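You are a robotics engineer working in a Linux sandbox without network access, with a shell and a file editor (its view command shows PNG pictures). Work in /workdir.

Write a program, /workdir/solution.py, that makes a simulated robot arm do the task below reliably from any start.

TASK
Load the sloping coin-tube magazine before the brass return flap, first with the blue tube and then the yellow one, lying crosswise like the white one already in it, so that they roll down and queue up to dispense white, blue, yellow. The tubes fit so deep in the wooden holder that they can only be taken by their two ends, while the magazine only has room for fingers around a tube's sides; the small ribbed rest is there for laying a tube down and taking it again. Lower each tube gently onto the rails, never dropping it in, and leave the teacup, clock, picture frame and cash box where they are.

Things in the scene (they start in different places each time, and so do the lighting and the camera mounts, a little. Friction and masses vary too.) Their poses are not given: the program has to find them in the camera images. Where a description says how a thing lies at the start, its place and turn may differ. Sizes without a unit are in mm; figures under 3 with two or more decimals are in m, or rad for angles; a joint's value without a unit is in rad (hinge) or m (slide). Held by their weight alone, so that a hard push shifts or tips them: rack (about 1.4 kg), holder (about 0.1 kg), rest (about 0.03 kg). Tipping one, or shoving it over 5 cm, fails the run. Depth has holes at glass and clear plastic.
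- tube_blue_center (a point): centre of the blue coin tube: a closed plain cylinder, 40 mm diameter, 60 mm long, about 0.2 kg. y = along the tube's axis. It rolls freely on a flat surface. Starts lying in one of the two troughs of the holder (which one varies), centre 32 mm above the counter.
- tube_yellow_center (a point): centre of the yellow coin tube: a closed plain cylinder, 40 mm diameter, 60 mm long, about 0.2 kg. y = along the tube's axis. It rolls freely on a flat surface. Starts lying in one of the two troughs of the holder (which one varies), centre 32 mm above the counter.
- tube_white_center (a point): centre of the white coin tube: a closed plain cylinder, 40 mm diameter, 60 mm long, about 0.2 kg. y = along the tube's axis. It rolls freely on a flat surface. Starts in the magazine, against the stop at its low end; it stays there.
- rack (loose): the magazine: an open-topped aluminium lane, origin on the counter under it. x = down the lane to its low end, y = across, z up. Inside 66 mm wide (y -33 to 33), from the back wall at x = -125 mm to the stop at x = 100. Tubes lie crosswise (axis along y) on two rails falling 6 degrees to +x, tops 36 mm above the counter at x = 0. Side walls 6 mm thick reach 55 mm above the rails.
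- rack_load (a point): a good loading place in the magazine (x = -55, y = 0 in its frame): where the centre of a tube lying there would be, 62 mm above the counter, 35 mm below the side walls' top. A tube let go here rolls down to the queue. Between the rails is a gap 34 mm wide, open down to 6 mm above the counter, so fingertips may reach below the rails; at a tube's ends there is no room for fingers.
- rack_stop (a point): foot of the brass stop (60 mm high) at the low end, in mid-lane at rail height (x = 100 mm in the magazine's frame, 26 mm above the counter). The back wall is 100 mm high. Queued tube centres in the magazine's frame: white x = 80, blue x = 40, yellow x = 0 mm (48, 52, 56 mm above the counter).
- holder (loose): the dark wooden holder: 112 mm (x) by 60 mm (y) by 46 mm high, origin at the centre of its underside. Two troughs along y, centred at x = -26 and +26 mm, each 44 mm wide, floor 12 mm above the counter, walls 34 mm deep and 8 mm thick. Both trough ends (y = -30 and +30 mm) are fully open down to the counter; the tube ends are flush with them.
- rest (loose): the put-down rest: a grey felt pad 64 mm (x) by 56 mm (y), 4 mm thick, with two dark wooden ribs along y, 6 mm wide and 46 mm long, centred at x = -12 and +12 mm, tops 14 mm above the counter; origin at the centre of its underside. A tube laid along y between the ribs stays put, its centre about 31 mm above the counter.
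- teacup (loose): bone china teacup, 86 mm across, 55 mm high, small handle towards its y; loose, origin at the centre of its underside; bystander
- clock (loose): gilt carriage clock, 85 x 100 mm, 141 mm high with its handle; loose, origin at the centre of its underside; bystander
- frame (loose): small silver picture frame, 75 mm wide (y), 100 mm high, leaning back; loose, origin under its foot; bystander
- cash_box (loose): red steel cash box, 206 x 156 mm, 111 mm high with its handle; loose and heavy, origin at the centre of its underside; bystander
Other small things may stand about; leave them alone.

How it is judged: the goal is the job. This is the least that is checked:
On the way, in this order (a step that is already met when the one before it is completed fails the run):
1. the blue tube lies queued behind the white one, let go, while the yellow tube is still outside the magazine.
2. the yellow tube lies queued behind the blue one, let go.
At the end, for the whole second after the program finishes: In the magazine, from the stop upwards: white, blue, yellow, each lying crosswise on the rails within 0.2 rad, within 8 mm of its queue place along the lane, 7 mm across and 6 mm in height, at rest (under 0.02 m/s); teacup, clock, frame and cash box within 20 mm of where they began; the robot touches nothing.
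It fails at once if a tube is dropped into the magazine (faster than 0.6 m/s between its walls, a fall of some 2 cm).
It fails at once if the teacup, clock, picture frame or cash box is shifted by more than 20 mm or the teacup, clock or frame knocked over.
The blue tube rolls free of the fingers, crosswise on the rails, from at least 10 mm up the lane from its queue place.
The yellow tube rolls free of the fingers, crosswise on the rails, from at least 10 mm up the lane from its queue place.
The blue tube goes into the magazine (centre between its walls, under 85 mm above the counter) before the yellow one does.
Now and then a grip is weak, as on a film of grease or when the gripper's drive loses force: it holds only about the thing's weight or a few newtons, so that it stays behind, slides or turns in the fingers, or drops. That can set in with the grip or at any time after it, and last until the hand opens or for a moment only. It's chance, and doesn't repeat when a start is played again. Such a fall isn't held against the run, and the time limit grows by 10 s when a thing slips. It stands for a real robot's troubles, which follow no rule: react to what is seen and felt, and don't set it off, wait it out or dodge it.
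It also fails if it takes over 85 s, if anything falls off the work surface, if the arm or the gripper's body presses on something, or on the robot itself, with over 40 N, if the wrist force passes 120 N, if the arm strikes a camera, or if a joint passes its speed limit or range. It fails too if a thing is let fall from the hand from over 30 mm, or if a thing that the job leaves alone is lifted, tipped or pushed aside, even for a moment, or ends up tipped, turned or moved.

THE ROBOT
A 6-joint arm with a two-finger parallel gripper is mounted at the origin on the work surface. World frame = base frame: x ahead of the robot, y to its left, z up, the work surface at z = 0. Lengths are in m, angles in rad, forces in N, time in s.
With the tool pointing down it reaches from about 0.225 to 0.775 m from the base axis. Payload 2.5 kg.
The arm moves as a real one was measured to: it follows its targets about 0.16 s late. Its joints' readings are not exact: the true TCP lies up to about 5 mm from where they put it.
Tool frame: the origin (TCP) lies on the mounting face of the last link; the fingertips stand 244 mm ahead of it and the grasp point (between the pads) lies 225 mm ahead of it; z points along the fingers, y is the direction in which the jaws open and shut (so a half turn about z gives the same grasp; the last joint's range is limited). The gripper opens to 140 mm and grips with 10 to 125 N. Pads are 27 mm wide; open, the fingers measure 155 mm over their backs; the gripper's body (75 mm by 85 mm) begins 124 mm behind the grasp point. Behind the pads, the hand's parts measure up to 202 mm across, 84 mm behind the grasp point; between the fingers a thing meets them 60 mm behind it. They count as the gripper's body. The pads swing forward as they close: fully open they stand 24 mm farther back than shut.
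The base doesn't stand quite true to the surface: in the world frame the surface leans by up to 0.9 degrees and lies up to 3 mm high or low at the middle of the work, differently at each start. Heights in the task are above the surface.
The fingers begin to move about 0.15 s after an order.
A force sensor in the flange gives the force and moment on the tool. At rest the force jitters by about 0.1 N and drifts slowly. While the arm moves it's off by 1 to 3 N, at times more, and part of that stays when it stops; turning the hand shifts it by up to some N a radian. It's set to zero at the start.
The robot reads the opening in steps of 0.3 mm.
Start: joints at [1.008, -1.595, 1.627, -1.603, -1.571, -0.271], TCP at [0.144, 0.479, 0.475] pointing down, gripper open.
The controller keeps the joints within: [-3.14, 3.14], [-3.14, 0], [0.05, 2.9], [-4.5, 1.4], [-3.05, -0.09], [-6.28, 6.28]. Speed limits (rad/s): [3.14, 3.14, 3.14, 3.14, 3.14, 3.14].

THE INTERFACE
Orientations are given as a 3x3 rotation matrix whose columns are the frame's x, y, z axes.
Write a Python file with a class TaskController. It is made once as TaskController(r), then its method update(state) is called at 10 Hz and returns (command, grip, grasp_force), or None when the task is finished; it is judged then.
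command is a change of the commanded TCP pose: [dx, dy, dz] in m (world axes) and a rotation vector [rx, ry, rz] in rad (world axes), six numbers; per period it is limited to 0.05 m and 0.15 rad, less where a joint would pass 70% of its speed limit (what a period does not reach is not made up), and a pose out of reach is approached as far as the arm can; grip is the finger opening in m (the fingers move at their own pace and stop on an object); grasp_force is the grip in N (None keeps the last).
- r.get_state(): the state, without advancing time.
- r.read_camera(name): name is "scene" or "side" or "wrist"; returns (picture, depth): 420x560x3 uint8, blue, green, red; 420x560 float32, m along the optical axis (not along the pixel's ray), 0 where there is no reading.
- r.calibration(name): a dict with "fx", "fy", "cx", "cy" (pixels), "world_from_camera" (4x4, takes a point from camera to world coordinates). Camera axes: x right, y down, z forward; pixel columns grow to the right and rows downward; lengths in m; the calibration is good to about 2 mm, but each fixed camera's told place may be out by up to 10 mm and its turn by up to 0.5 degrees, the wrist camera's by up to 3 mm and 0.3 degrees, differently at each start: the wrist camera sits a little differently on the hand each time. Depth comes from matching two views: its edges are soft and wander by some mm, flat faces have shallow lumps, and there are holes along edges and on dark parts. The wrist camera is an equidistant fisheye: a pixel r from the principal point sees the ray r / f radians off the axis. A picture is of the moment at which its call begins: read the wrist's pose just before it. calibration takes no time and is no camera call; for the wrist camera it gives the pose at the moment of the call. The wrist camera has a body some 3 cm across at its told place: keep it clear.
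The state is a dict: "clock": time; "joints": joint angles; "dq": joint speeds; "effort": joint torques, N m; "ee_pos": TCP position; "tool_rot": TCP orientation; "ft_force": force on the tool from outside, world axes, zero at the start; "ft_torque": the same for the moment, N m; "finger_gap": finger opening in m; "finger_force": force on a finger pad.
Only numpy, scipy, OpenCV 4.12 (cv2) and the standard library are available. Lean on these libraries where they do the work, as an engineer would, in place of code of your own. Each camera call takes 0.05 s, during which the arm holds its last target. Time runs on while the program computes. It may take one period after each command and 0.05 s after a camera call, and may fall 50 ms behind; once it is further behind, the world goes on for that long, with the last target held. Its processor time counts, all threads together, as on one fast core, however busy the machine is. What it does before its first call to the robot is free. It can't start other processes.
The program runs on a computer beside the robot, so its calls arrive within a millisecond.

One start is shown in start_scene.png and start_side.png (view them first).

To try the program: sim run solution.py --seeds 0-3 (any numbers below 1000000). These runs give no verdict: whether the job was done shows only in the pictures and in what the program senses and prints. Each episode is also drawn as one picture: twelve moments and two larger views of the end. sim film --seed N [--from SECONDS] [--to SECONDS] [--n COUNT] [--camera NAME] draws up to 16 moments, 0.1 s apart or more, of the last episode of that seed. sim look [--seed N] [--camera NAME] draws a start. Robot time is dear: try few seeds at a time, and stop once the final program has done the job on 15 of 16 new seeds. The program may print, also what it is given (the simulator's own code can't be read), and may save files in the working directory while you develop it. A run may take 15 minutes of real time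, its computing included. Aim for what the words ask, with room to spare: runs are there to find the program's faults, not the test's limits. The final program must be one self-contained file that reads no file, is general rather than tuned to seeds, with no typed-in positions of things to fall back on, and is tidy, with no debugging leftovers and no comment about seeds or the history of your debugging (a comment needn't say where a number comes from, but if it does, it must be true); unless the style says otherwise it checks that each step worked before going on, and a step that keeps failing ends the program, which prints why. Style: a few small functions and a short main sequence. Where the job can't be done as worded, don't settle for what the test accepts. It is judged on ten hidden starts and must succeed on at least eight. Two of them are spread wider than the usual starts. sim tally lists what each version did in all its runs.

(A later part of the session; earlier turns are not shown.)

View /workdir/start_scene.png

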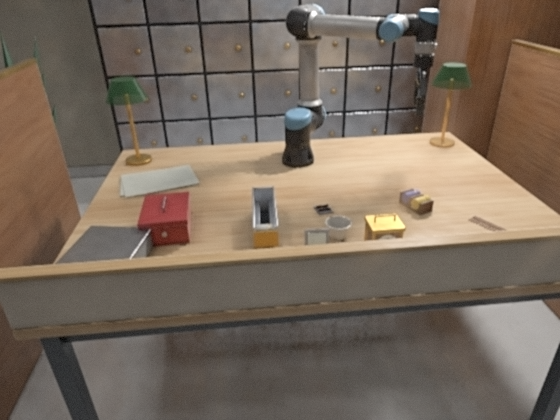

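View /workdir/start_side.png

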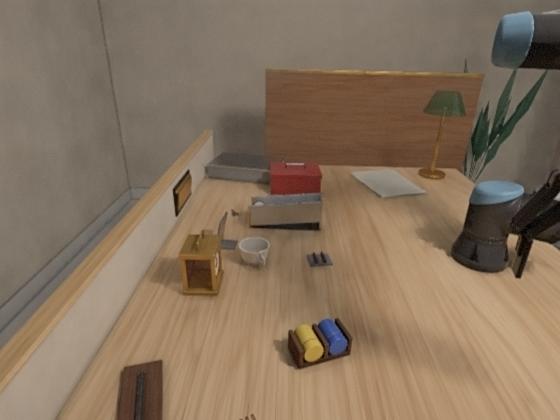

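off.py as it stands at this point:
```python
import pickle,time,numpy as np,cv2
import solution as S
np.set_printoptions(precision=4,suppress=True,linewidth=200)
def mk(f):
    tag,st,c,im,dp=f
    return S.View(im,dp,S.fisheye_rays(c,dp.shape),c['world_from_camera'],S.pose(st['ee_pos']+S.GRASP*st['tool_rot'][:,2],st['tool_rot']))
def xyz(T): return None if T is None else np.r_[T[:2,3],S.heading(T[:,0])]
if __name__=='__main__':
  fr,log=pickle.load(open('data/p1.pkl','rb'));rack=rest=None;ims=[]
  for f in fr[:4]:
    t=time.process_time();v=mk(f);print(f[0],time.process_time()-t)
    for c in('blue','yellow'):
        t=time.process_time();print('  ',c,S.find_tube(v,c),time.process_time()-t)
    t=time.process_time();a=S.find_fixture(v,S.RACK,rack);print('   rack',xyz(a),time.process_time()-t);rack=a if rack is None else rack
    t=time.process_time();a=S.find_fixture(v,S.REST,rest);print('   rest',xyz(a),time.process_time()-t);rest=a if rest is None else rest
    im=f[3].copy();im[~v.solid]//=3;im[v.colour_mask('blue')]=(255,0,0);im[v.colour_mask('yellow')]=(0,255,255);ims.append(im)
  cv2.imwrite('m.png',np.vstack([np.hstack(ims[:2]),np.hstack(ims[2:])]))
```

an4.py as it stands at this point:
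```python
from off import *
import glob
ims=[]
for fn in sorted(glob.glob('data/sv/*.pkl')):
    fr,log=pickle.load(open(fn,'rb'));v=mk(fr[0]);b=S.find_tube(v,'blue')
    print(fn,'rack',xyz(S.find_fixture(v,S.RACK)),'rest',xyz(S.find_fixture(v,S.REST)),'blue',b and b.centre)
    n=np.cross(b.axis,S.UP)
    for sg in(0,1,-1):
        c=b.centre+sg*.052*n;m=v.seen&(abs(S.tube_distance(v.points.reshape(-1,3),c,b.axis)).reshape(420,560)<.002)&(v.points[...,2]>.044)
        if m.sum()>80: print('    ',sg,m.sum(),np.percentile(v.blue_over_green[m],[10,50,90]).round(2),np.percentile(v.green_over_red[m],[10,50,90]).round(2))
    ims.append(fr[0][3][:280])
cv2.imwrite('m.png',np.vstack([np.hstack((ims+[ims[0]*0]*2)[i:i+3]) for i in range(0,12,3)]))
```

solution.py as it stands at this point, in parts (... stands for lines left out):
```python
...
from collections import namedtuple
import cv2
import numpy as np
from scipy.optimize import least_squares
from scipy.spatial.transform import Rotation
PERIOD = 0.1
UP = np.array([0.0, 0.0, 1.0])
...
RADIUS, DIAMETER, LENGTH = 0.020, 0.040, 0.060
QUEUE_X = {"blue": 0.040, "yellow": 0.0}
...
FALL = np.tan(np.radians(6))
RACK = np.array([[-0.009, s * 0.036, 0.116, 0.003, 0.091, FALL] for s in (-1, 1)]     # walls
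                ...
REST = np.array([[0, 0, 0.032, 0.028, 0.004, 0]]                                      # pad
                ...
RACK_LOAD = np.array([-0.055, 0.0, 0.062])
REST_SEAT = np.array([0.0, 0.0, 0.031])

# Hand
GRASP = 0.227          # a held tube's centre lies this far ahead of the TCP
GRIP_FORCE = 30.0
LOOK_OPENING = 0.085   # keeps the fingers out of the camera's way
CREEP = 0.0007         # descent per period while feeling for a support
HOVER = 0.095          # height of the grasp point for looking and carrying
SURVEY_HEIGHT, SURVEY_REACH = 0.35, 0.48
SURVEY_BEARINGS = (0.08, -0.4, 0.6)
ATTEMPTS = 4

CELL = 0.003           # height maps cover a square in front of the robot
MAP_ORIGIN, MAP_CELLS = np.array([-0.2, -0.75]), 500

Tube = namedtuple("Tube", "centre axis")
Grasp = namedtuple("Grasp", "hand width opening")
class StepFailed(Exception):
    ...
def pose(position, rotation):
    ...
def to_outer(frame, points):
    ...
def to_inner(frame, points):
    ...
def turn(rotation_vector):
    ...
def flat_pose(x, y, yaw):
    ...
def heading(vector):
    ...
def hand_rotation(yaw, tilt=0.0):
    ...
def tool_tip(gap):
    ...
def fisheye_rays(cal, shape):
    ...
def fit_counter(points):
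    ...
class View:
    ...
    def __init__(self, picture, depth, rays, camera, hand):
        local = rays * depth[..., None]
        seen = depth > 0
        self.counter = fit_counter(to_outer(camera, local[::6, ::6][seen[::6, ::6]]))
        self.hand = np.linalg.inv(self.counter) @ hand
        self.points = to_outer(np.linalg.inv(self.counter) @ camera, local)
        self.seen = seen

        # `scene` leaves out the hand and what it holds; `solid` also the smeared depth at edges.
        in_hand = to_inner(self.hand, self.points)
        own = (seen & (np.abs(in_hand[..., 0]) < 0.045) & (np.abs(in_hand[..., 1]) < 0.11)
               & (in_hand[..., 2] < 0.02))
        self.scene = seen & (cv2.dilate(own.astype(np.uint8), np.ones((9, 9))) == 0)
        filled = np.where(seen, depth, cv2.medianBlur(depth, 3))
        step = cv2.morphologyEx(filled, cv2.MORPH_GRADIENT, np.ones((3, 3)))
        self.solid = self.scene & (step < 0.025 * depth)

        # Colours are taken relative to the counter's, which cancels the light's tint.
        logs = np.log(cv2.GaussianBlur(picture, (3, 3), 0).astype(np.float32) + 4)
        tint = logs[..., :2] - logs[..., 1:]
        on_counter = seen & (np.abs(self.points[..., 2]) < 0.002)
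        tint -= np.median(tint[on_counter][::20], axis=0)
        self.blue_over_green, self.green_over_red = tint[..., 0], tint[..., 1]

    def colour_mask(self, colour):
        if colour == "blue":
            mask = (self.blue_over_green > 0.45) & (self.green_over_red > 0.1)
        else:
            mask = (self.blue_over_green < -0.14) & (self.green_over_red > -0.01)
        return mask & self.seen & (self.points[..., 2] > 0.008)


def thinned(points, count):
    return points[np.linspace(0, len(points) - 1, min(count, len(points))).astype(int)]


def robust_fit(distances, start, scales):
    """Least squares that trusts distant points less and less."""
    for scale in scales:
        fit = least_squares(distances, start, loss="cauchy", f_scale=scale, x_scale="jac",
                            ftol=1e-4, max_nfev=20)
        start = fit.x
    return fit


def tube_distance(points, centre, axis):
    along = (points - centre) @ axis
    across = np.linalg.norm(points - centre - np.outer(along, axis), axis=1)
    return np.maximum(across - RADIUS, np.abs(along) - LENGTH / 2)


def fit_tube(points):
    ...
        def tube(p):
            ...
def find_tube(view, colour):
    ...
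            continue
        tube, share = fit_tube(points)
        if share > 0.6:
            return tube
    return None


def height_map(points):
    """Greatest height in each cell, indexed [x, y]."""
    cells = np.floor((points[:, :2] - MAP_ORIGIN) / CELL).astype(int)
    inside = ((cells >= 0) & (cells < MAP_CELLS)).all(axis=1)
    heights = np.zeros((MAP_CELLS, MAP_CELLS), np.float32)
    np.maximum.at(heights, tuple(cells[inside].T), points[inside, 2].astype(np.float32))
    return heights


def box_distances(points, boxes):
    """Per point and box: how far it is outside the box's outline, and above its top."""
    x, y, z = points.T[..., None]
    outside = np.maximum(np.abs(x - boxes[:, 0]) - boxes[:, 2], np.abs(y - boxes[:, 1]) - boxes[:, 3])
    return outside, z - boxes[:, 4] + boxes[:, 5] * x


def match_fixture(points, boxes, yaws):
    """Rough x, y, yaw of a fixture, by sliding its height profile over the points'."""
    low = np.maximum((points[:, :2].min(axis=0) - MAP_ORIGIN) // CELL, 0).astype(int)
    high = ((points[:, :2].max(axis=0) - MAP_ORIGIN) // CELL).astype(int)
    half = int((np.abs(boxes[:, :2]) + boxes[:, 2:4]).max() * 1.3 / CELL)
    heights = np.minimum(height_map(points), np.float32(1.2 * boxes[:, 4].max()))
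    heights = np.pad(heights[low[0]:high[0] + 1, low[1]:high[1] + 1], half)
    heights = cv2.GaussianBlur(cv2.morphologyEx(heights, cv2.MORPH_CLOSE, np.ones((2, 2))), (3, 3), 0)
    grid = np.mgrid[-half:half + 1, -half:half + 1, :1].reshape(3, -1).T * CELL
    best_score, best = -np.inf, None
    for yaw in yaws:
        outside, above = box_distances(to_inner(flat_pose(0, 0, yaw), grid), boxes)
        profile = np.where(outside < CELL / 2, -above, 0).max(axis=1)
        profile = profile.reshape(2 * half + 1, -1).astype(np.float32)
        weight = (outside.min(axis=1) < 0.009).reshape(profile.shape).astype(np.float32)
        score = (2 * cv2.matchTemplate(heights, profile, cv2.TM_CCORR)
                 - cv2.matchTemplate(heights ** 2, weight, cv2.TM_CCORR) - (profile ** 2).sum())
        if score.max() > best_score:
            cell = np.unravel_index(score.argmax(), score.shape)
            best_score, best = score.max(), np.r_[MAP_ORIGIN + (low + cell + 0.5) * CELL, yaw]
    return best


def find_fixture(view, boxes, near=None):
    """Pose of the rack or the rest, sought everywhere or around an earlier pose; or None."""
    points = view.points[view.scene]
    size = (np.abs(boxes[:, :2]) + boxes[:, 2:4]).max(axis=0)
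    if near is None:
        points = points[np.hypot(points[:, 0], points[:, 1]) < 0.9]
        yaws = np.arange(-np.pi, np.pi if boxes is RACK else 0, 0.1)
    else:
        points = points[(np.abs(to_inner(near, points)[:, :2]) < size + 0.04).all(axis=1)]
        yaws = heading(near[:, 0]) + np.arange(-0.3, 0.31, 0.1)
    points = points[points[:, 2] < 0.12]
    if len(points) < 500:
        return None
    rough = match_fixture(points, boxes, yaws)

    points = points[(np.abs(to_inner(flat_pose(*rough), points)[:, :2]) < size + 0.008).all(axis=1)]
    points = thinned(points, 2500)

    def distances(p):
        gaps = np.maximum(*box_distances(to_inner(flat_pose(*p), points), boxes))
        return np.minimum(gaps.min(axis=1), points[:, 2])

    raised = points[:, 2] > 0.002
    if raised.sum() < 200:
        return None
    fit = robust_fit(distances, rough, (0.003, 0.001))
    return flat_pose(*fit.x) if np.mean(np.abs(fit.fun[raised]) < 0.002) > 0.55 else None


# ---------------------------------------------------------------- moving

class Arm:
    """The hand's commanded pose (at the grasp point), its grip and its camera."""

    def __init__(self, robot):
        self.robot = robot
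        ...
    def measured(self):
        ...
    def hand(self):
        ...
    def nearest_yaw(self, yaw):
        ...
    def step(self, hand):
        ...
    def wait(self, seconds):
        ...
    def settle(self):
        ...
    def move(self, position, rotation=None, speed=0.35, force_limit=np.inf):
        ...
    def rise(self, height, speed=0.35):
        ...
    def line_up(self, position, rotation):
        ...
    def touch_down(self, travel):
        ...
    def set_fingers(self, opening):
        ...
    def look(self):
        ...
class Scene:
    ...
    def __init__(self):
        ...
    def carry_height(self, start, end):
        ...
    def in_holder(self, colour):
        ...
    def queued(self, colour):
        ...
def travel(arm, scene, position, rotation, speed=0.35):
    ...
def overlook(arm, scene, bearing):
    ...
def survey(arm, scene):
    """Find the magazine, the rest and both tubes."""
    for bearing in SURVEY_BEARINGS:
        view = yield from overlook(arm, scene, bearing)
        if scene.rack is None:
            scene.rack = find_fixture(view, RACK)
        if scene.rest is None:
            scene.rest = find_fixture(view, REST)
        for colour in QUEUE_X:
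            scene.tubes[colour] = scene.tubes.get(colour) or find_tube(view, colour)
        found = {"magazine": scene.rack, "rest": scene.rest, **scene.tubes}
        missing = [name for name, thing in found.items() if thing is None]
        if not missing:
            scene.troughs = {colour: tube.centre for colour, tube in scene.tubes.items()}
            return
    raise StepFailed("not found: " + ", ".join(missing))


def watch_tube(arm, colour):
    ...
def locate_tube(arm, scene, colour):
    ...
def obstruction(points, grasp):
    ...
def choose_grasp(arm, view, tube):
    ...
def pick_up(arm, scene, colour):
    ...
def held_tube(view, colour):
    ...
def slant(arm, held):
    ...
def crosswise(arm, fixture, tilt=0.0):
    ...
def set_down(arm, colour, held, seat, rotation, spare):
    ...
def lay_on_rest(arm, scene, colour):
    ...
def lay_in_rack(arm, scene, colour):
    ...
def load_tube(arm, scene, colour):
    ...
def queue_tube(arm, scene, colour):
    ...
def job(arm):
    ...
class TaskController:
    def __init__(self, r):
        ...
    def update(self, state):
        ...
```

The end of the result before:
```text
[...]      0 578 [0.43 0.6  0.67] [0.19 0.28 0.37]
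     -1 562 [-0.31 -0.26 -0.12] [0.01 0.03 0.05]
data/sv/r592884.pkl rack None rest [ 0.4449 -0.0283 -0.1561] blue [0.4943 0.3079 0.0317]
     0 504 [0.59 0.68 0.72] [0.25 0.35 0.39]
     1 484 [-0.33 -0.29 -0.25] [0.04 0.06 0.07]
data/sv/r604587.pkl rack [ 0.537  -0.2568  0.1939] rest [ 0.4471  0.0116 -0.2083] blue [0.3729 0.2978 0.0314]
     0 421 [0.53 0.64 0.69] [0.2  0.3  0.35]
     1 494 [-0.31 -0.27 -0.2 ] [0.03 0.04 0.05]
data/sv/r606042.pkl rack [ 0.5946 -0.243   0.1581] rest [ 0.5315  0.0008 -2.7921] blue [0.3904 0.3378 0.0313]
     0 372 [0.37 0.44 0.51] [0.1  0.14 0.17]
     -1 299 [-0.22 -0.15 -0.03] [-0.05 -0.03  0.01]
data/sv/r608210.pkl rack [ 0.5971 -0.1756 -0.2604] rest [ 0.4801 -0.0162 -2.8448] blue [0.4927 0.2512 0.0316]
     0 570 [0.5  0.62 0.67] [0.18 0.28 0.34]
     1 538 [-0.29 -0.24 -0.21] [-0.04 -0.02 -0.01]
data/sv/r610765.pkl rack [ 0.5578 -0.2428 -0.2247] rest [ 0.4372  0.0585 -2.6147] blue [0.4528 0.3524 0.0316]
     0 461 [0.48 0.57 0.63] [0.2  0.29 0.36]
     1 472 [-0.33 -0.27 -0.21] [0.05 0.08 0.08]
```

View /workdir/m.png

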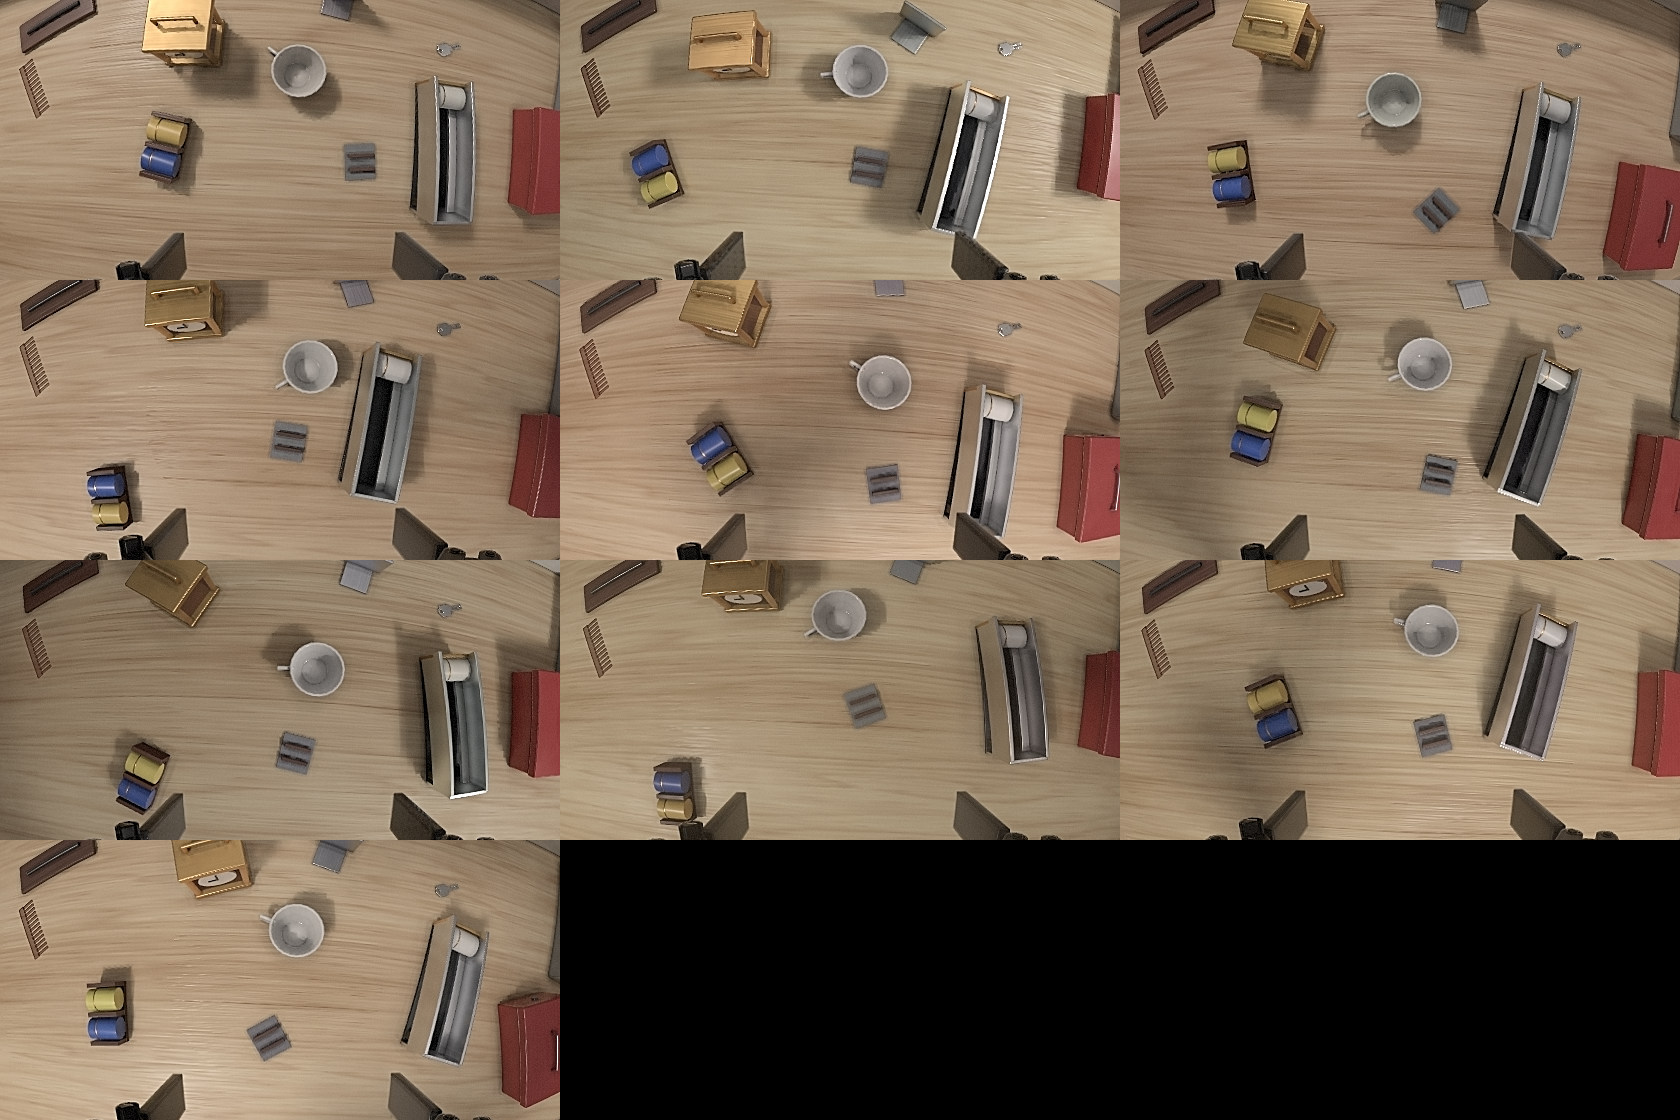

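```bash
cd /workdir; python3 - <<'E'
s=open('solution.py').read()
def rep(a,b):
    global s
    assert s.count(a)==1,a
    s=s.replace(a,b)
def between(a,b,new):
    global s
    i=s.index(a);j=s.index(b,i);s=s[:i]+new+s[j:]
between("    def colour_mask(","def thinned(",'''    def colour_masks(self, colour):
        """Raised pixels that may be a tube of this colour: the clear ones, then also the pale."""
        if colour == "blue":
            masks = [self.blue_over_green > level for level in (0.45, 0.33)]
        else:
            masks = [(self.blue_over_green < level) & (self.green_over_red > -0.08)
                     for level in (-0.13, -0.04)]
        return [mask & self.seen & (self.points[..., 2] > 0.008) for mask in masks]


''')
between("def tube_distance(","def height_map(",'''def along_and_across(points, tube):
    """Per point: its place along the tube's axis, and its distance from the curved surface."""
    along = (points - tube.centre) @ tube.axis
    return along, np.linalg.norm(points - tube.centre - np.outer(along, tube.axis), axis=1) - RADIUS


def fit_cylinder(points, yaw):
    """An endless cylinder through the points, starting from a level one at `yaw`."""
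    middle = np.append(np.median(points[:, :2], axis=0), np.percentile(points[:, 2], 90) - RADIUS)
    basis = turn(yaw * UP)

    def cylinder(p):
        return Tube(middle + basis[:, 1:] @ p[:2], basis @ np.r_[1.0, p[2:]] / np.sqrt(1 + p[2:] @ p[2:]))

    return cylinder(robust_fit(lambda p: along_and_across(points, cylinder(p))[1],
                               np.zeros(4), (0.003, 0.001)).x)


def cut_to_length(points, cylinder):
    """The tube-long stretch of a cylinder that holds most points, and how tube-like its top is."""
    along, across = along_and_across(points, cylinder)
    rise = (points - cylinder.centre - np.outer(along, cylinder.axis))[:, 2]
    surface = (np.abs(across) < 0.002) & (rise > 0.008)
    shifts = np.arange(-0.03, 0.0301, 0.0005)
    counts = (np.abs(along[surface] - shifts[:, None]) < LENGTH / 2).sum(axis=1)
    shift = shifts[counts >= 0.99 * counts.max()].mean()
    sideways = np.sqrt(np.maximum((across + RADIUS) ** 2 - rise ** 2, 0))
    top = (np.abs(along - shift) < 0.026) & (sideways < 0.016) & (rise > 0) & (rise < 0.03)
    if (top & surface).sum() < 100 or along[top & surface].std() < 0.009:
        return None, 0.0
    return Tube(cylinder.centre + shift * cylinder.axis, cylinder.axis), surface[top].mean()


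def find_tube(view, colour):
    """The lying tube of this colour, or None. Colour proposes places and the shape decides."""
    for mask in view.colour_masks(colour):
        mask = cv2.morphologyEx(mask.astype(np.uint8), cv2.MORPH_OPEN, np.ones((3, 3)))
        _, labels, stats, _ = cv2.connectedComponentsWithStats(cv2.dilate(mask, np.ones((5, 5))))
        for label in 1 + np.argsort(-stats[1:, cv2.CC_STAT_AREA])[:6]:
            patch = thinned(view.points[(labels == label) & (mask > 0)], 900)
            if len(patch) < 80:
                continue
            around = view.seen & (np.abs(view.points - np.median(patch, axis=0)) < 0.06).all(axis=2)
            yaw = heading(np.linalg.eigh(np.cov(patch[:, :2].T))[1][:, 1])
            for swing in (0.0, np.pi / 2):
                cylinder = fit_cylinder(patch, yaw + swing)
                if np.mean(np.abs(along_and_across(patch, cylinder)[1]) < 0.002) > 0.5:
                    tube, likeness = cut_to_length(view.points[around], cylinder)
                    if likeness > 0.8:
                        return tube
    return None


''')
between("def find_fixture(","# ---------------------------------------------------------------- moving",'''def fit_fixture(points, boxes, rough):
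    """A fixture's exact pose, and the share of the raised points there that lie on its faces."""
    inside = np.abs(to_inner(flat_pose(*rough), points)[:, :2]) < half_size(boxes) + 0.008
    points = thinned(points[inside.all(axis=1)], 2000)
    raised = points[:, 2] > 0.002
    if raised.sum() < 200:
        return None, 0.0

    def distances(p):
        gaps = np.maximum(*box_distances(to_inner(flat_pose(*p), points), boxes))
        return np.minimum(gaps.min(axis=1), points[:, 2])

    fit = robust_fit(distances, rough, (0.003, 0.001))
    return flat_pose(*fit.x), np.mean(np.abs(fit.fun[raised]) < 0.002)


def find_fixture(view, boxes, near=None):
    """Pose of the rack or the rest, sought everywhere or around an earlier pose; or None."""
    points = view.points[view.scene & (view.points[..., 2] < 0.12)]
    if near is None:
        points = points[np.hypot(points[:, 0], points[:, 1]) < 0.9]
        yaws = np.arange(-np.pi, np.pi, 0.1)
        searches = np.array_split(yaws, 4)   # outlines alone can match the wrong way round
    else:
        points = points[(np.abs(to_inner(near, points)[:, :2]) < half_size(boxes) + 0.04).all(axis=1)]
        searches = [heading(near[:, 0]) + np.arange(-0.3, 0.31, 0.1)]
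    if len(points) < 500:
        return None
    fits = [fit_fixture(points, boxes, match_fixture(points, boxes, yaws)) for yaws in searches]
    found, share = max(fits, key=lambda fit: fit[1])
    return found if share > 0.6 else None


''')
rep("def box_distances(",'''def half_size(boxes):
    return (np.abs(boxes[:, :2]) + boxes[:, 2:4]).max(axis=0)


def box_distances(''')
rep("int((np.abs(boxes[:, :2]) + boxes[:, 2:4]).max() * 1.3 / CELL)","int((np.linalg.norm(half_size(boxes)) + 0.009) / CELL)")
rep("0.35, 0.48","0.35, 0.465")
rep('''    """Find the magazine, the rest and both tubes."""
''','''    """Find the magazine, the rest and both tubes."""
    arm.grip = LOOK_OPENING
''')
open('solution.py','w').write(s)
E
cat > an5.py <<'E'
from off import *
import glob,sys
ff=S.fit_fixture
def f2(p,b,r):
    T,sh=ff(p,b,r);print('       ',r.round(3),'->',xyz(T),round(sh,2));return T,sh
S.fit_fixture=f2
ct=S.cut_to_length
def c2(p,c):
    t,l=ct(p,c);print('        like %.2f'%l,c.centre);return t,l
S.cut_to_length=c2
for fn in sorted(glob.glob('data/sv/*.pkl')):
    fr,log=pickle.load(open(fn,'rb'));v=mk(fr[0]);print(fn)
    for c in('blue','yellow'):
        t=time.process_time();T=S.find_tube(v,c);print('  ',c,T,'%.2f'%(time.process_time()-t))
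    for b in(S.RACK,S.REST):
        t=time.process_time();print('  ',xyz(S.find_fixture(v,b)),'%.2f'%(time.process_time()-t))
E
OMP_NUM_THREADS=1 python3 an5.py
```

```text
data/sv/r559508.pkl
        like 0.96 [0.5006 0.2395 0.0313]
   blue Tube(centre=array([0.5012, 0.2424, 0.0314]), axis=array([0.2217, 0.9749, 0.0207])) 0.02
        like 0.97 [0.5508 0.2306 0.0312]
   yellow Tube(centre=array([0.551 , 0.2313, 0.0312]), axis=array([0.2325, 0.9726, 0.0064])) 0.02
        [ 0.534 -0.236 -3.142] -> [ 0.5277 -0.2373 -3.1384] 0.5
        [ 0.56  -0.236 -0.042] -> [ 0.5586 -0.237   0.0001] 0.62
        [ 0.56  -0.236  0.058] -> [ 0.5581 -0.2388  0.0407] 0.75
        [ 0.536 -0.233  3.058] -> [ 0.5271 -0.24   -3.1055] 0.57
   [ 0.5581 -0.2388  0.0407] 1.19
        [ 0.512 -0.095 -3.042] -> [ 0.5099 -0.0985 -3.0237] 0.95
        [ 0.512 -0.095 -0.042] -> [ 0.5098 -0.0984  0.1158] 0.95
        [ 0.512 -0.095  0.158] -> [ 0.5098 -0.0985  0.1179] 0.94
        [ 0.512 -0.095  3.058] -> [ 0.5098 -0.0984 -3.0294] 0.95
   [ 0.5098 -0.0984  0.1158] 0.69
data/sv/r564085.pkl
        like 0.97 [0.506  0.3784 0.0312]
   blue Tube(centre=array([0.5031, 0.3864, 0.0312]), axis=array([-0.3374,  0.9414, -0.0012])) 0.03
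        like 0.97 [0.4559 0.3622 0.031 ]
   yellow Tube(centre=array([0.454 , 0.3684, 0.0309]), axis=array([-0.3033,  0.9528, -0.0138])) 0.03
        [ 0.402 -0.145 -3.142] -> [ 0.4123 -0.1382  3.0143] 0.52
        [ 0.54  -0.16  -0.242] -> [ 0.5354 -0.1624 -0.2061] 0.75
        [0.722 0.083 0.758] -> [ 0.7478  0.0141 -0.0357] 0.41
        [ 0.516 -0.154  2.958] -> [ 0.5106 -0.1546  2.9751] 0.48
   [ 0.5354 -0.1624 -0.2061] 1.31
        [ 0.5   -0.004 -3.142] -> [ 0.4959 -0.0089  3.0286] 0.94
        [ 0.5   -0.004 -0.142] -> [ 0.4959 -0.009  -0.1216] 0.94
        [ 0.5   -0.004  0.058] -> [ 0.4959 -0.0089 -0.113 ] 0.94
        [ 0.5   -0.004  2.958] -> [ 0.4959 -0.009   3.02  ] 0.94
   [ 0.4959 -0.009   3.02  ] 0.75
data/sv/r564689.pkl
        like 0.95 [0.4532 0.3347 0.0315]
   blue Tube(centre=array([0.4525, 0.3396, 0.0316]), axis=array([-0.1291,  0.9916,  0.0091])) 0.03
        like 0.97 [0.5048 0.3414 0.0318]
   yellow Tube(centre=array([0.5042, 0.3456, 0.0317]), axis=array([-0.1208,  0.9925, -0.0188])) 0.10
        [ 0.414 -0.176 -3.142] -> [ 0.4174 -0.173   3.0548] 0.53
        [ 0.54  -0.188 -0.142] -> [ 0.5348 -0.1912 -0.1691] 0.76
        [0.608 0.151 1.558] -> [0.6081 0.1496 1.5625] 0.43
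        [ 0.516 -0.184  2.958] -> [ 0.5057 -0.1836  2.9375] 0.48
   [ 0.5348 -0.1912 -0.1691] 1.15
        [ 0.426 -0.022 -2.342] -> [ 0.4192 -0.0278 -2.2248] 0.73
        [ 0.423 -0.022 -0.642] -> [ 0.4188 -0.0263 -0.7083] 0.93
        [ 0.426 -0.022  0.858] -> [ 0.419  -0.0274  0.9226] 0.73
        [ 0.423 -0.022  2.458] -> [ 0.4187 -0.0265  2.433 ] 0.93
   [ 0.4187 -0.0265  2.433 ] 0.81
data/sv/r568748.pkl
        like 0.97 [0.4206 0.3483 0.0318]
   blue Tube(centre=array([0.4198, 0.3572, 0.0317]), axis=array([-0.0911,  0.9958, -0.0125])) 0.03
        like 0.97 [0.3693 0.3468 0.0314]
   yellow Tube(centre=array([0.3688, 0.351 , 0.0315]), axis=array([-0.1019,  0.9948,  0.0066])) 0.09
        [ 0.536 -0.121 -3.142] -> [ 0.5333 -0.1147  3.0414] 0.47
        [ 0.564 -0.118 -0.142] -> [ 0.5589 -0.1204 -0.1402] 0.76
        [ 0.624 -0.034  1.358] -> [ 0.6207 -0.0368  1.3662] 0.4
        [ 0.536 -0.112  2.958] -> [ 0.5286 -0.1161  3.0006] 0.57
   [ 0.5589 -0.1204 -0.1402] 1.19
        [ 0.506  0.028 -3.142] -> [0.5026 0.0276 3.0181] 0.94
        [ 0.506  0.031 -0.142] -> [ 0.5027  0.0276 -0.1272] 0.94
        [0.506 0.028 0.058] -> [ 0.5026  0.0276 -0.1234] 0.94
        [0.506 0.031 2.958] -> [0.5027 0.0276 3.0144] 0.93
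   [ 0.5026  0.0276 -0.1234] 0.72
data/sv/r592539.pkl
        like 0.98 [0.4957 0.2573 0.0316]
   blue Tube(centre=array([0.4944, 0.2594, 0.0316]), axis=array([-0.537 ,  0.8435, -0.0088])) 0.03
        like 0.94 [0.4525 0.2285 0.0314]
   yellow Tube(centre=array([0.4507, 0.2312, 0.0314]), axis=array([-0.551 ,  0.8345,  0.0069])) 0.10
        [ 0.443 -0.2   -3.142] -> [ 0.4468 -0.1996  3.0605] 0.64
        [ 0.506 -0.2   -0.042] -> [ 0.4991 -0.2038 -0.0797] 0.76
        [ 0.506 -0.194  0.058] -> [ 0.4996 -0.2038 -0.0793] 0.74
        [ 0.482 -0.2    3.058] -> [ 0.4698 -0.2014  3.0598] 0.61
   [ 0.4991 -0.2038 -0.0797] 1.30
        [ 0.435 -0.034 -2.942] -> [ 0.4314 -0.0388 -2.9614] 0.95
        [ 0.435 -0.034 -0.042] -> [ 0.4314 -0.0388  0.1795] 0.94
        [ 0.435 -0.034  0.158] -> [ 0.4314 -0.0388  0.1792] 0.95
        [ 0.435 -0.034  3.058] -> [ 0.4314 -0.0388 -2.9617] 0.94
   [ 0.4314 -0.0388 -2.9614] 0.76
data/sv/r592884.pkl
        like 0.97 [0.4924 0.3009 0.0318]
   blue Tube(centre=array([0.4936, 0.3055, 0.0317]), axis=array([ 0.2669,  0.9637, -0.0106])) 0.03
        like 0.96 [0.5423 0.2861 0.0312]
   yellow Tube(centre=array([0.5436, 0.2901, 0.0312]), axis=array([ 0.3094,  0.9508, -0.0138])) 0.03
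        [ 0.542  0.011 -3.142] -> [ 0.5382  0.0066 -3.1135] 0.46
        [ 0.56  -0.178 -0.242] -> [ 0.557  -0.1832 -0.2904] 0.77
        [0.704 0.074 0.758] -> [0.7026 0.07   0.7418] 0.41
        [ 0.536 -0.172  2.858] -> [ 0.5298 -0.1688  2.8519] 0.53
   [ 0.557  -0.1832 -0.2904] 1.20
        [ 0.449 -0.025 -3.142] -> [ 0.4448 -0.0283  2.9879] 0.93
        [ 0.449 -0.025 -0.142] -> [ 0.4449 -0.0283 -0.1561] 0.93
        [ 0.446 -0.025  0.058] -> [ 0.4448 -0.0283 -0.1493] 0.94
        [ 0.449 -0.025  2.958] -> [ 0.4449 -0.0283  2.9852] 0.93
   [ 0.4448 -0.0283 -0.1493] 0.69
data/sv/r604587.pkl
        like 0.95 [0.3718 0.2949 0.0313]
   blue Tube(centre=array([0.3723, 0.296 , 0.0313]), axis=array([0.3974, 0.9177, 0.0026])) 0.03
        like 0.97 [0.419  0.2746 0.0316]
   yellow Tube(centre=array([0.4199, 0.2767, 0.0317]), axis=array([0.3978, 0.9175, 0.0025])) 0.03
        [ 0.516 -0.26  -2.942] -> [ 0.5106 -0.2612 -2.9477] 0.49
        [ 0.536 -0.268 -0.042] -> [ 0.5379 -0.2601  0.1555] 0.73
        [ 0.54  -0.256  0.158] -> [ 0.537  -0.2543  0.1578] 0.7
        [0.54  0.058 2.258] -> [0.5404 0.0566 2.2457] 0.43
   [ 0.5379 -0.2601  0.1555] 1.17
        [ 0.449  0.014 -3.142] -> [0.4471 0.0116 2.9335] 0.93
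        [ 0.449  0.014 -0.142] -> [ 0.4471  0.0116 -0.2083] 0.93
        [0.449 0.014 0.058] -> [ 0.4471  0.0116 -0.2081] 0.93
        [0.449 0.014 2.958] -> [0.4471 0.0116 2.9334] 0.93
   [0.4471 0.0116 2.9335] 0.73
data/sv/r606042.pkl
        like 0.97 [0.3902 0.3344 0.0313]
   blue Tube(centre=array([0.3899, 0.3474, 0.0313]), axis=array([-0.0177,  0.9998, -0.0019])) 0.03
        like 0.94 [0.3379 0.3444 0.0307]
   yellow Tube(centre=array([0.338 , 0.3464, 0.0307]), axis=array([ 0.038 ,  0.999 , -0.0227])) 0.03
        [ 0.572 -0.25  -2.942] -> [ 0.5637 -0.2524 -2.9495] 0.47
        [ 0.596 -0.256 -0.042] -> [ 0.5959 -0.2487  0.1569] 0.73
        [ 0.599 -0.244  0.158] -> [ 0.5952 -0.243   0.1569] 0.7
        [0.59  0.062 3.058] -> [0.5896 0.0611 3.075 ] 0.4
   [ 0.5959 -0.2487  0.1569] 1.15
        [ 0.534  0.005 -2.742] -> [ 0.5315  0.0008 -2.7921] 0.95
        [ 0.534  0.005 -0.042] -> [0.5315 0.0009 0.3419] 0.95
        [0.534 0.005 0.358] -> [0.5315 0.0008 0.3488] 0.95
        [0.534 0.005 3.058] -> [ 0.5315  0.0009 -2.8013] 0.95
   [ 0.5315  0.0008 -2.7921] 0.69
data/sv/r608210.pkl
        like 0.97 [0.494  0.248  0.0315]
   blue Tube(centre=array([0.4936, 0.2492, 0.0315]), axis=array([-0.3595,  0.933 ,  0.0156])) 0.02
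        like 0.97 [0.5442 0.2637 0.0315]
   yellow Tube(centre=array([0.5427, 0.268 , 0.0315]), axis=array([-0.3261,  0.9454, -0.0006])) 0.02
        [ 0.566  0.002 -3.142] -> [ 0.5615 -0.0003 -3.1151] 0.45
        [ 0.602 -0.172 -0.242] -> [ 0.5973 -0.1757 -0.2599] 0.75
        [ 0.648 -0.095  1.458] -> [ 0.6456 -0.085   1.4505] 0.37
        [ 0.578 -0.166  2.858] -> [ 0.5697 -0.1657  2.8408] 0.47
   [ 0.5973 -0.1757 -0.2599] 0.98
        [ 0.482 -0.013 -2.842] -> [ 0.4801 -0.0162 -2.8448] 0.93
        [ 0.482 -0.013 -0.042] -> [ 0.4801 -0.0161  0.2965] 0.93
        [ 0.482 -0.013  0.258] -> [ 0.4801 -0.0163  0.2976] 0.93
        [ 0.482 -0.013  3.058] -> [ 0.4801 -0.0161 -2.8461] 0.93
   [ 0.4801 -0.0162 -2.8448] 0.57
data/sv/r610765.pkl
        like 0.97 [0.4533 0.3478 0.0315]
   blue Tube(centre=array([0.4532, 0.3498, 0.0315]), axis=array([-0.0527,  0.9986,  0.0046])) 0.02
        like 0.96 [0.5049 0.3462 0.0312]
   yellow Tube(centre=array([0.5047, 0.3529, 0.0312]), axis=array([-0.0329,  0.9995,  0.0036])) 0.02
        [ 0.53   0.025 -3.142] -> [0.525  0.031  3.0751] 0.42
        [ 0.56  -0.244 -0.242] -> [ 0.5586 -0.243  -0.2242] 0.68
        [0.624 0.116 1.558] -> [0.624  0.111  1.5366] 0.44
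        [ 0.534 -0.238  2.958] -> [ 0.5244 -0.2391  2.9556] 0.49
   [ 0.5586 -0.243  -0.2242] 0.96
        [ 0.44   0.062 -2.642] -> [ 0.4372  0.0585 -2.6147] 0.94
        [ 0.44   0.062 -0.742] -> [ 0.4382  0.0593 -0.9041] 0.72
        [0.44  0.062 0.558] -> [0.4372 0.0585 0.5272] 0.93
        [0.44  0.062 2.258] -> [0.438  0.0592 2.2085] 0.73
   [ 0.4372  0.0585 -2.6147] 0.59
```

```bash
cd /workdir; python3 - <<'E'
s=open('solution.py').read()
def rep(a,b):
    global s
    assert s.count(a)==1,a
    s=s.replace(a,b)
def between(a,b,new):
    global s
    i=s.index(a);j=s.index(b,i);s=s[:i]+new+s[j:]
between("def box_distances(","def match_fixture(",'''def face_distances(points, boxes):
    """Indexed [face, point, box]: how far a point is outside each of the sides and the top."""
    x, y, z = points.T[..., None]
    dx, dy = x - boxes[:, 0], y - boxes[:, 1]
    return np.array([dx - boxes[:, 2], -dx - boxes[:, 2], dy - boxes[:, 3], -dy - boxes[:, 3],
                     z - boxes[:, 4] + boxes[:, 5] * x])


''')
rep('''        outside, above = box_distances(to_inner(flat_pose(0, 0, yaw), grid), boxes)
        profile = np.where(outside < CELL / 2, -above, 0).max(axis=1)
''','''        faces = face_distances(to_inner(flat_pose(0, 0, yaw), grid), boxes)
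        outside = faces[:4].max(axis=0)
        profile = np.where(outside < CELL / 2, -faces[4], 0).max(axis=1)
''')
rep("def fit_fixture(points, boxes, rough):","def fit_fixture(points, eye, boxes, rough):")
between("    def distances(p):\n        gaps","    fit = robust_fit(distances, rough",'''    # Only faces turned to the camera count, or a thin wall would fit with its wrong side.
    visible = face_distances(to_inner(flat_pose(*rough), eye[None]), boxes) > 0

    def distances(p):
        faces = face_distances(to_inner(flat_pose(*p), points), boxes)
        front = np.where(visible, faces, -np.inf).max(axis=0)
        beyond = np.where(visible, 0.0, faces).max(axis=0)
        return np.minimum(np.hypot(front, beyond).min(axis=1), np.abs(points[:, 2]))

''')
rep("robust_fit(distances, rough, (0.003, 0.001))\n    return flat_pose(*fit.x), np.mean(np.abs(fit.fun[raised]) < 0.002)","robust_fit(distances, rough, (0.004, 0.001))\n    return flat_pose(*fit.x), np.mean(fit.fun[raised] < 0.002)")
rep("fit_fixture(points, boxes, match_fixture(points, boxes, yaws)) for yaws in searches]","fit_fixture(points, view.eye, boxes, match_fixture(points, boxes, yaws))\n            for yaws in searches]")
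rep('''        yaws = np.arange(-np.pi, np.pi, 0.1)
        searches = np.array_split(yaws, 4)   # outlines alone can match the wrong way round
''','''        half_turn = np.arange(-np.pi / 2, np.pi / 2, 0.1)
        searches = [half_turn, half_turn + np.pi]   # a profile can match the wrong way round
''')
rep('''        self.points = to_outer(np.linalg.inv(self.counter) @ camera, local)
        self.seen = seen
''','''        camera = np.linalg.inv(self.counter) @ camera
        self.eye, self.points, self.seen = camera[:3, 3], to_outer(camera, local), seen
''')
open('solution.py','w').write(s)
E
cat > an6.py <<'E'
from off import *
import glob,sys
ff=S.fit_fixture;rng=np.random.default_rng(0)
def test(v,b,T):
    p=v.points[v.scene&(v.points[...,2]<.12)];x=xyz(T);e=[]
    for i in range(8):
        t,sh=ff(p,v.eye,b,x+rng.uniform(-1,1,3)*[.006,.006,.05]);e.append(xyz(t)-x)
    return 'share %.2f maxerr'%ff(p,v.eye,b,x)[1],abs(np.array(e)).max(0)
for fn in sorted(glob.glob('data/sv/*.pkl')):
    fr,log=pickle.load(open(fn,'rb'));v=mk(fr[0]);print(fn)
    for b in(S.RACK,S.REST):
        t=time.process_time();T=S.find_fixture(v,b);print('  ',xyz(T),'%.2f'%(time.process_time()-t),*test(v,b,T))
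fr,log=pickle.load(open('data/s2a.pkl','rb'));v=mk(fr[0]);rack=S.find_fixture(v,S.RACK);rest=S.find_fixture(v,S.REST)
for i,f in enumerate(fr):
    v=mk(f);print(i,*[(c,t and t.centre,t and t.axis) for c in('blue','yellow') for t in[S.find_tube(v,c)]])
    if i in(10,20,24): T=S.find_fixture(v,S.RACK,rack);print('   rack',xyz(T),*test(v,S.RACK,T),S.held_tube(v,'blue' if i==10 else 'yellow'))
    if i in(3,15,21): T=S.find_fixture(v,S.REST,rest);print('   rest',xyz(T),*test(v,S.REST,T),S.held_tube(v,'blue' if i==3 else 'yellow'))
E
OMP_NUM_THREADS=1 python3 an6.py
```

```text
data/sv/r559508.pkl
   [ 0.5579 -0.2388  0.0408] 0.91 share 0.77 maxerr [0.0002 0.0001 0.0033]
   [ 0.5099 -0.0984  0.1168] 0.43 share 0.88 maxerr [0.     0.0002 0.0115]
data/sv/r564085.pkl
   [ 0.5353 -0.1624 -0.2057] 0.69 share 0.75 maxerr [0.0005 0.0001 0.0011]
   [ 0.496  -0.009  -0.1261] 0.41 share 0.87 maxerr [0.     0.0002 0.0056]
data/sv/r564689.pkl
   [ 0.5344 -0.1911 -0.1694] 0.76 share 0.78 maxerr [0.0003 0.0001 0.0005]
   [ 0.4184 -0.0266 -0.7193] 0.57 share 0.86 maxerr [0.0003 0.0003 0.0224]
data/sv/r568748.pkl
   [ 0.5585 -0.1203 -0.1401] 0.77 share 0.76 maxerr [0.0002 0.0001 0.0017]
   [ 0.5027  0.0277 -0.1228] 0.41 share 0.88 maxerr [0.0001 0.0004 0.0124]
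data/sv/r592539.pkl
   [ 0.4978 -0.2037 -0.0794] 0.84 share 0.76 maxerr [0.0005 0.0001 0.0011]
   [ 0.4315 -0.0385  0.1964] 0.54 share 0.89 maxerr [0.0001 0.0002 0.0066]
data/sv/r592884.pkl
   [ 0.5576 -0.1833 -0.2901] 0.94 share 0.77 maxerr [0.0015 0.0005 0.0005]
   [ 0.445  -0.0284 -0.1567] 0.50 share 0.87 maxerr [0.     0.     0.0003]
data/sv/r604587.pkl
   [ 0.5379 -0.26    0.1578] 0.66 share 0.77 maxerr [0.0001 0.0001 0.001 ]
   [ 0.4474  0.0115 -0.2107] 0.39 share 0.88 maxerr [0.     0.     0.0006]
data/sv/r606042.pkl
   [ 0.5958 -0.2487  0.1579] 0.66 share 0.76 maxerr [0.0002 0.0001 0.0014]
   [0.5317 0.0003 0.3603] 0.42 share 0.88 maxerr [0.0001 0.0001 0.005 ]
data/sv/r608210.pkl
   [ 0.5959 -0.1752 -0.2595] 0.72 share 0.76 maxerr [0.0007 0.0002 0.0031]
   [ 0.4804 -0.0165  0.2996] 0.41 share 0.87 maxerr [0.0001 0.0004 0.0087]
data/sv/r610765.pkl
   [ 0.556  -0.2483 -0.2243] 0.77 share 0.74 maxerr [0.0013 0.0003 0.0015]
   [0.4374 0.0583 0.5319] 0.40 share 0.87 maxerr [0.     0.0001 0.0019]
0 ('blue', array([0.449 , 0.3724, 0.0312]), array([-0.2694,  0.963 , -0.0061])) ('yellow', array([0.3988, 0.3565, 0.0316]), array([-0.2668,  0.9637,  0.0101]))
1 ('blue', array([0.4467, 0.3729, 0.0316]), array([-0.2949,  0.9555, -0.0035])) ('yellow', array([0.397 , 0.3572, 0.0317]), array([-0.2881,  0.9576, -0.0033]))
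2 ('blue', array([0.4466, 0.3727, 0.0316]), array([-0.2977,  0.9546, -0.0062])) ('yellow', array([0.3969, 0.3573, 0.0317]), array([-0.2998,  0.954 ,  0.0036]))
3 ('blue', array([0.4324, 0.1285, 0.1024]), array([-0.2299,  0.9732, -0.0074])) ('yellow', array([0.3996, 0.3572, 0.0315]), array([-0.2972,  0.9548,  0.0034]))
   rest [0.4769 0.1407 0.2483] share 0.94 maxerr [0.0001 0.0001 0.0091] Tube(centre=array([-0.0003,  0.0026,  0.    ]), axis=array([-0.0156,  0.9999, -0.004 ]))
4 ('blue', array([0.4828, 0.1427, 0.0315]), array([-0.2285,  0.9735,  0.0006])) ('yellow', None, None)
5 ('blue', array([0.4826, 0.1428, 0.0314]), array([-0.2483,  0.9687,  0.0024])) ('yellow', None, None)
6 ('blue', array([0.4851, 0.1432, 0.0314]), array([-0.2505,  0.9681, -0.0006])) ('yellow', None, None)
7 ('blue', array([0.4851, 0.1433, 0.0314]), array([-0.2469,  0.969 , -0.005 ])) ('yellow', None, None)
8 ('blue', array([0.4849, 0.1433, 0.0315]), array([-0.2536,  0.9673, -0.0021])) ('yellow', None, None)
9 ('blue', array([0.4849, 0.1433, 0.0314]), array([-0.2516,  0.9678, -0.001 ])) ('yellow', None, None)
10 ('blue', array([ 0.4836, -0.2563,  0.152 ]), array([ 0.2572,  0.9663, -0.0084])) ('yellow', None, None)
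   rack [ 0.5428 -0.277  -0.2572] share 0.78 maxerr [0.0001 0.     0.0009] Tube(centre=array([0.0015, 0.0026, 0.0001]), axis=array([ 1.    , -0.0049,  0.0045]))
11 ('blue', array([ 0.5813, -0.2893,  0.0516]), array([ 0.2388,  0.9711, -0.0015])) ('yellow', None, None)
12 ('blue', array([ 0.5815, -0.2887,  0.0516]), array([ 0.2494,  0.9684, -0.0067])) ('yellow', None, None)
13 ('blue', None, None) ('yellow', array([0.3969, 0.3563, 0.0316]), array([-0.2994,  0.9541,  0.006 ]))
14 ('blue', None, None) ('yellow', array([0.3969, 0.3566, 0.0316]), array([-0.3075,  0.9515,  0.0032]))
15 ('blue', None, None) ('yellow', array([0.4344, 0.1281, 0.102 ]), array([-0.25  ,  0.9682,  0.0008]))
   rest [0.4815 0.1427 0.245 ] share 0.95 maxerr [0.0001 0.0005 0.0139] Tube(centre=array([ 0.0011,  0.0025, -0.0001]), axis=array([0.0055, 1.    , 0.0042]))
16 ('blue', None, None) ('yellow', array([0.4803, 0.1727, 0.0291]), array([-0.2245,  0.9044, -0.3629]))
17 ('blue', None, None) ('yellow', array([0.4802, 0.1726, 0.0292]), array([-0.2393,  0.8994, -0.3658]))
18 ('blue', None, None) ('yellow', array([0.4803, 0.1726, 0.0291]), array([-0.2252,  0.9028, -0.3663]))
19 ('blue', None, None) ('yellow', array([0.4803, 0.1727, 0.0291]), array([-0.2253,  0.9044, -0.3623]))
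20 ('blue', array([ 0.5812, -0.29  ,  0.0515]), array([ 0.2522,  0.9677, -0.0005])) ('yellow', array([ 0.4918, -0.2636,  0.1516]), array([ 0.2439,  0.8977, -0.367 ]))
   rack [ 0.543  -0.2768 -0.2567] share 0.65 maxerr [0.0001 0.     0.0003] Tube(centre=array([-0.0012,  0.0026, -0.0002]), axis=array([0.9316, 0.0083, 0.3634]))
21 ('blue', None, None) ('yellow', array([0.4954, 0.0977, 0.1518]), array([-0.2281,  0.9035, -0.3628]))
   rest [0.4901 0.1427 0.1819] share 0.94 maxerr [0.0002 0.0003 0.0084] Tube(centre=array([-0.0013,  0.0027, -0.0003]), axis=array([0.9307, 0.0056, 0.3658]))
22 ('blue', None, None) ('yellow', array([0.4891, 0.1421, 0.0313]), array([-0.2001,  0.9798,  0.0013]))
23 ('blue', None, None) ('yellow', array([0.4893, 0.1419, 0.0314]), array([-0.1967,  0.9804,  0.0074]))
24 ('blue', array([ 0.5812, -0.2901,  0.0516]), array([ 0.2437,  0.9698, -0.0079])) ('yellow', array([ 0.4931, -0.2597,  0.1482]), array([ 0.2526,  0.9665, -0.0459]))
   rack [ 0.543  -0.2768 -0.2569] share 0.65 maxerr [0.0001 0.     0.0005] Tube(centre=array([0.0013, 0.0026, 0.0032]), axis=array([ 0.9991, -0.0007,  0.0418]))
25 ('blue', array([ 0.5821, -0.2893,  0.0515]), array([ 0.2563,  0.9666, -0.0033])) ('yellow', array([ 0.5446, -0.2764,  0.0557]), array([0.2389, 0.9711, 0.0012]))
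26 ('blue', array([ 0.5823, -0.2886,  0.0516]), array([ 0.2579,  0.9662, -0.0039])) ('yellow', array([ 0.5446, -0.2764,  0.0558]), array([0.2432, 0.97  , 0.0021]))
```

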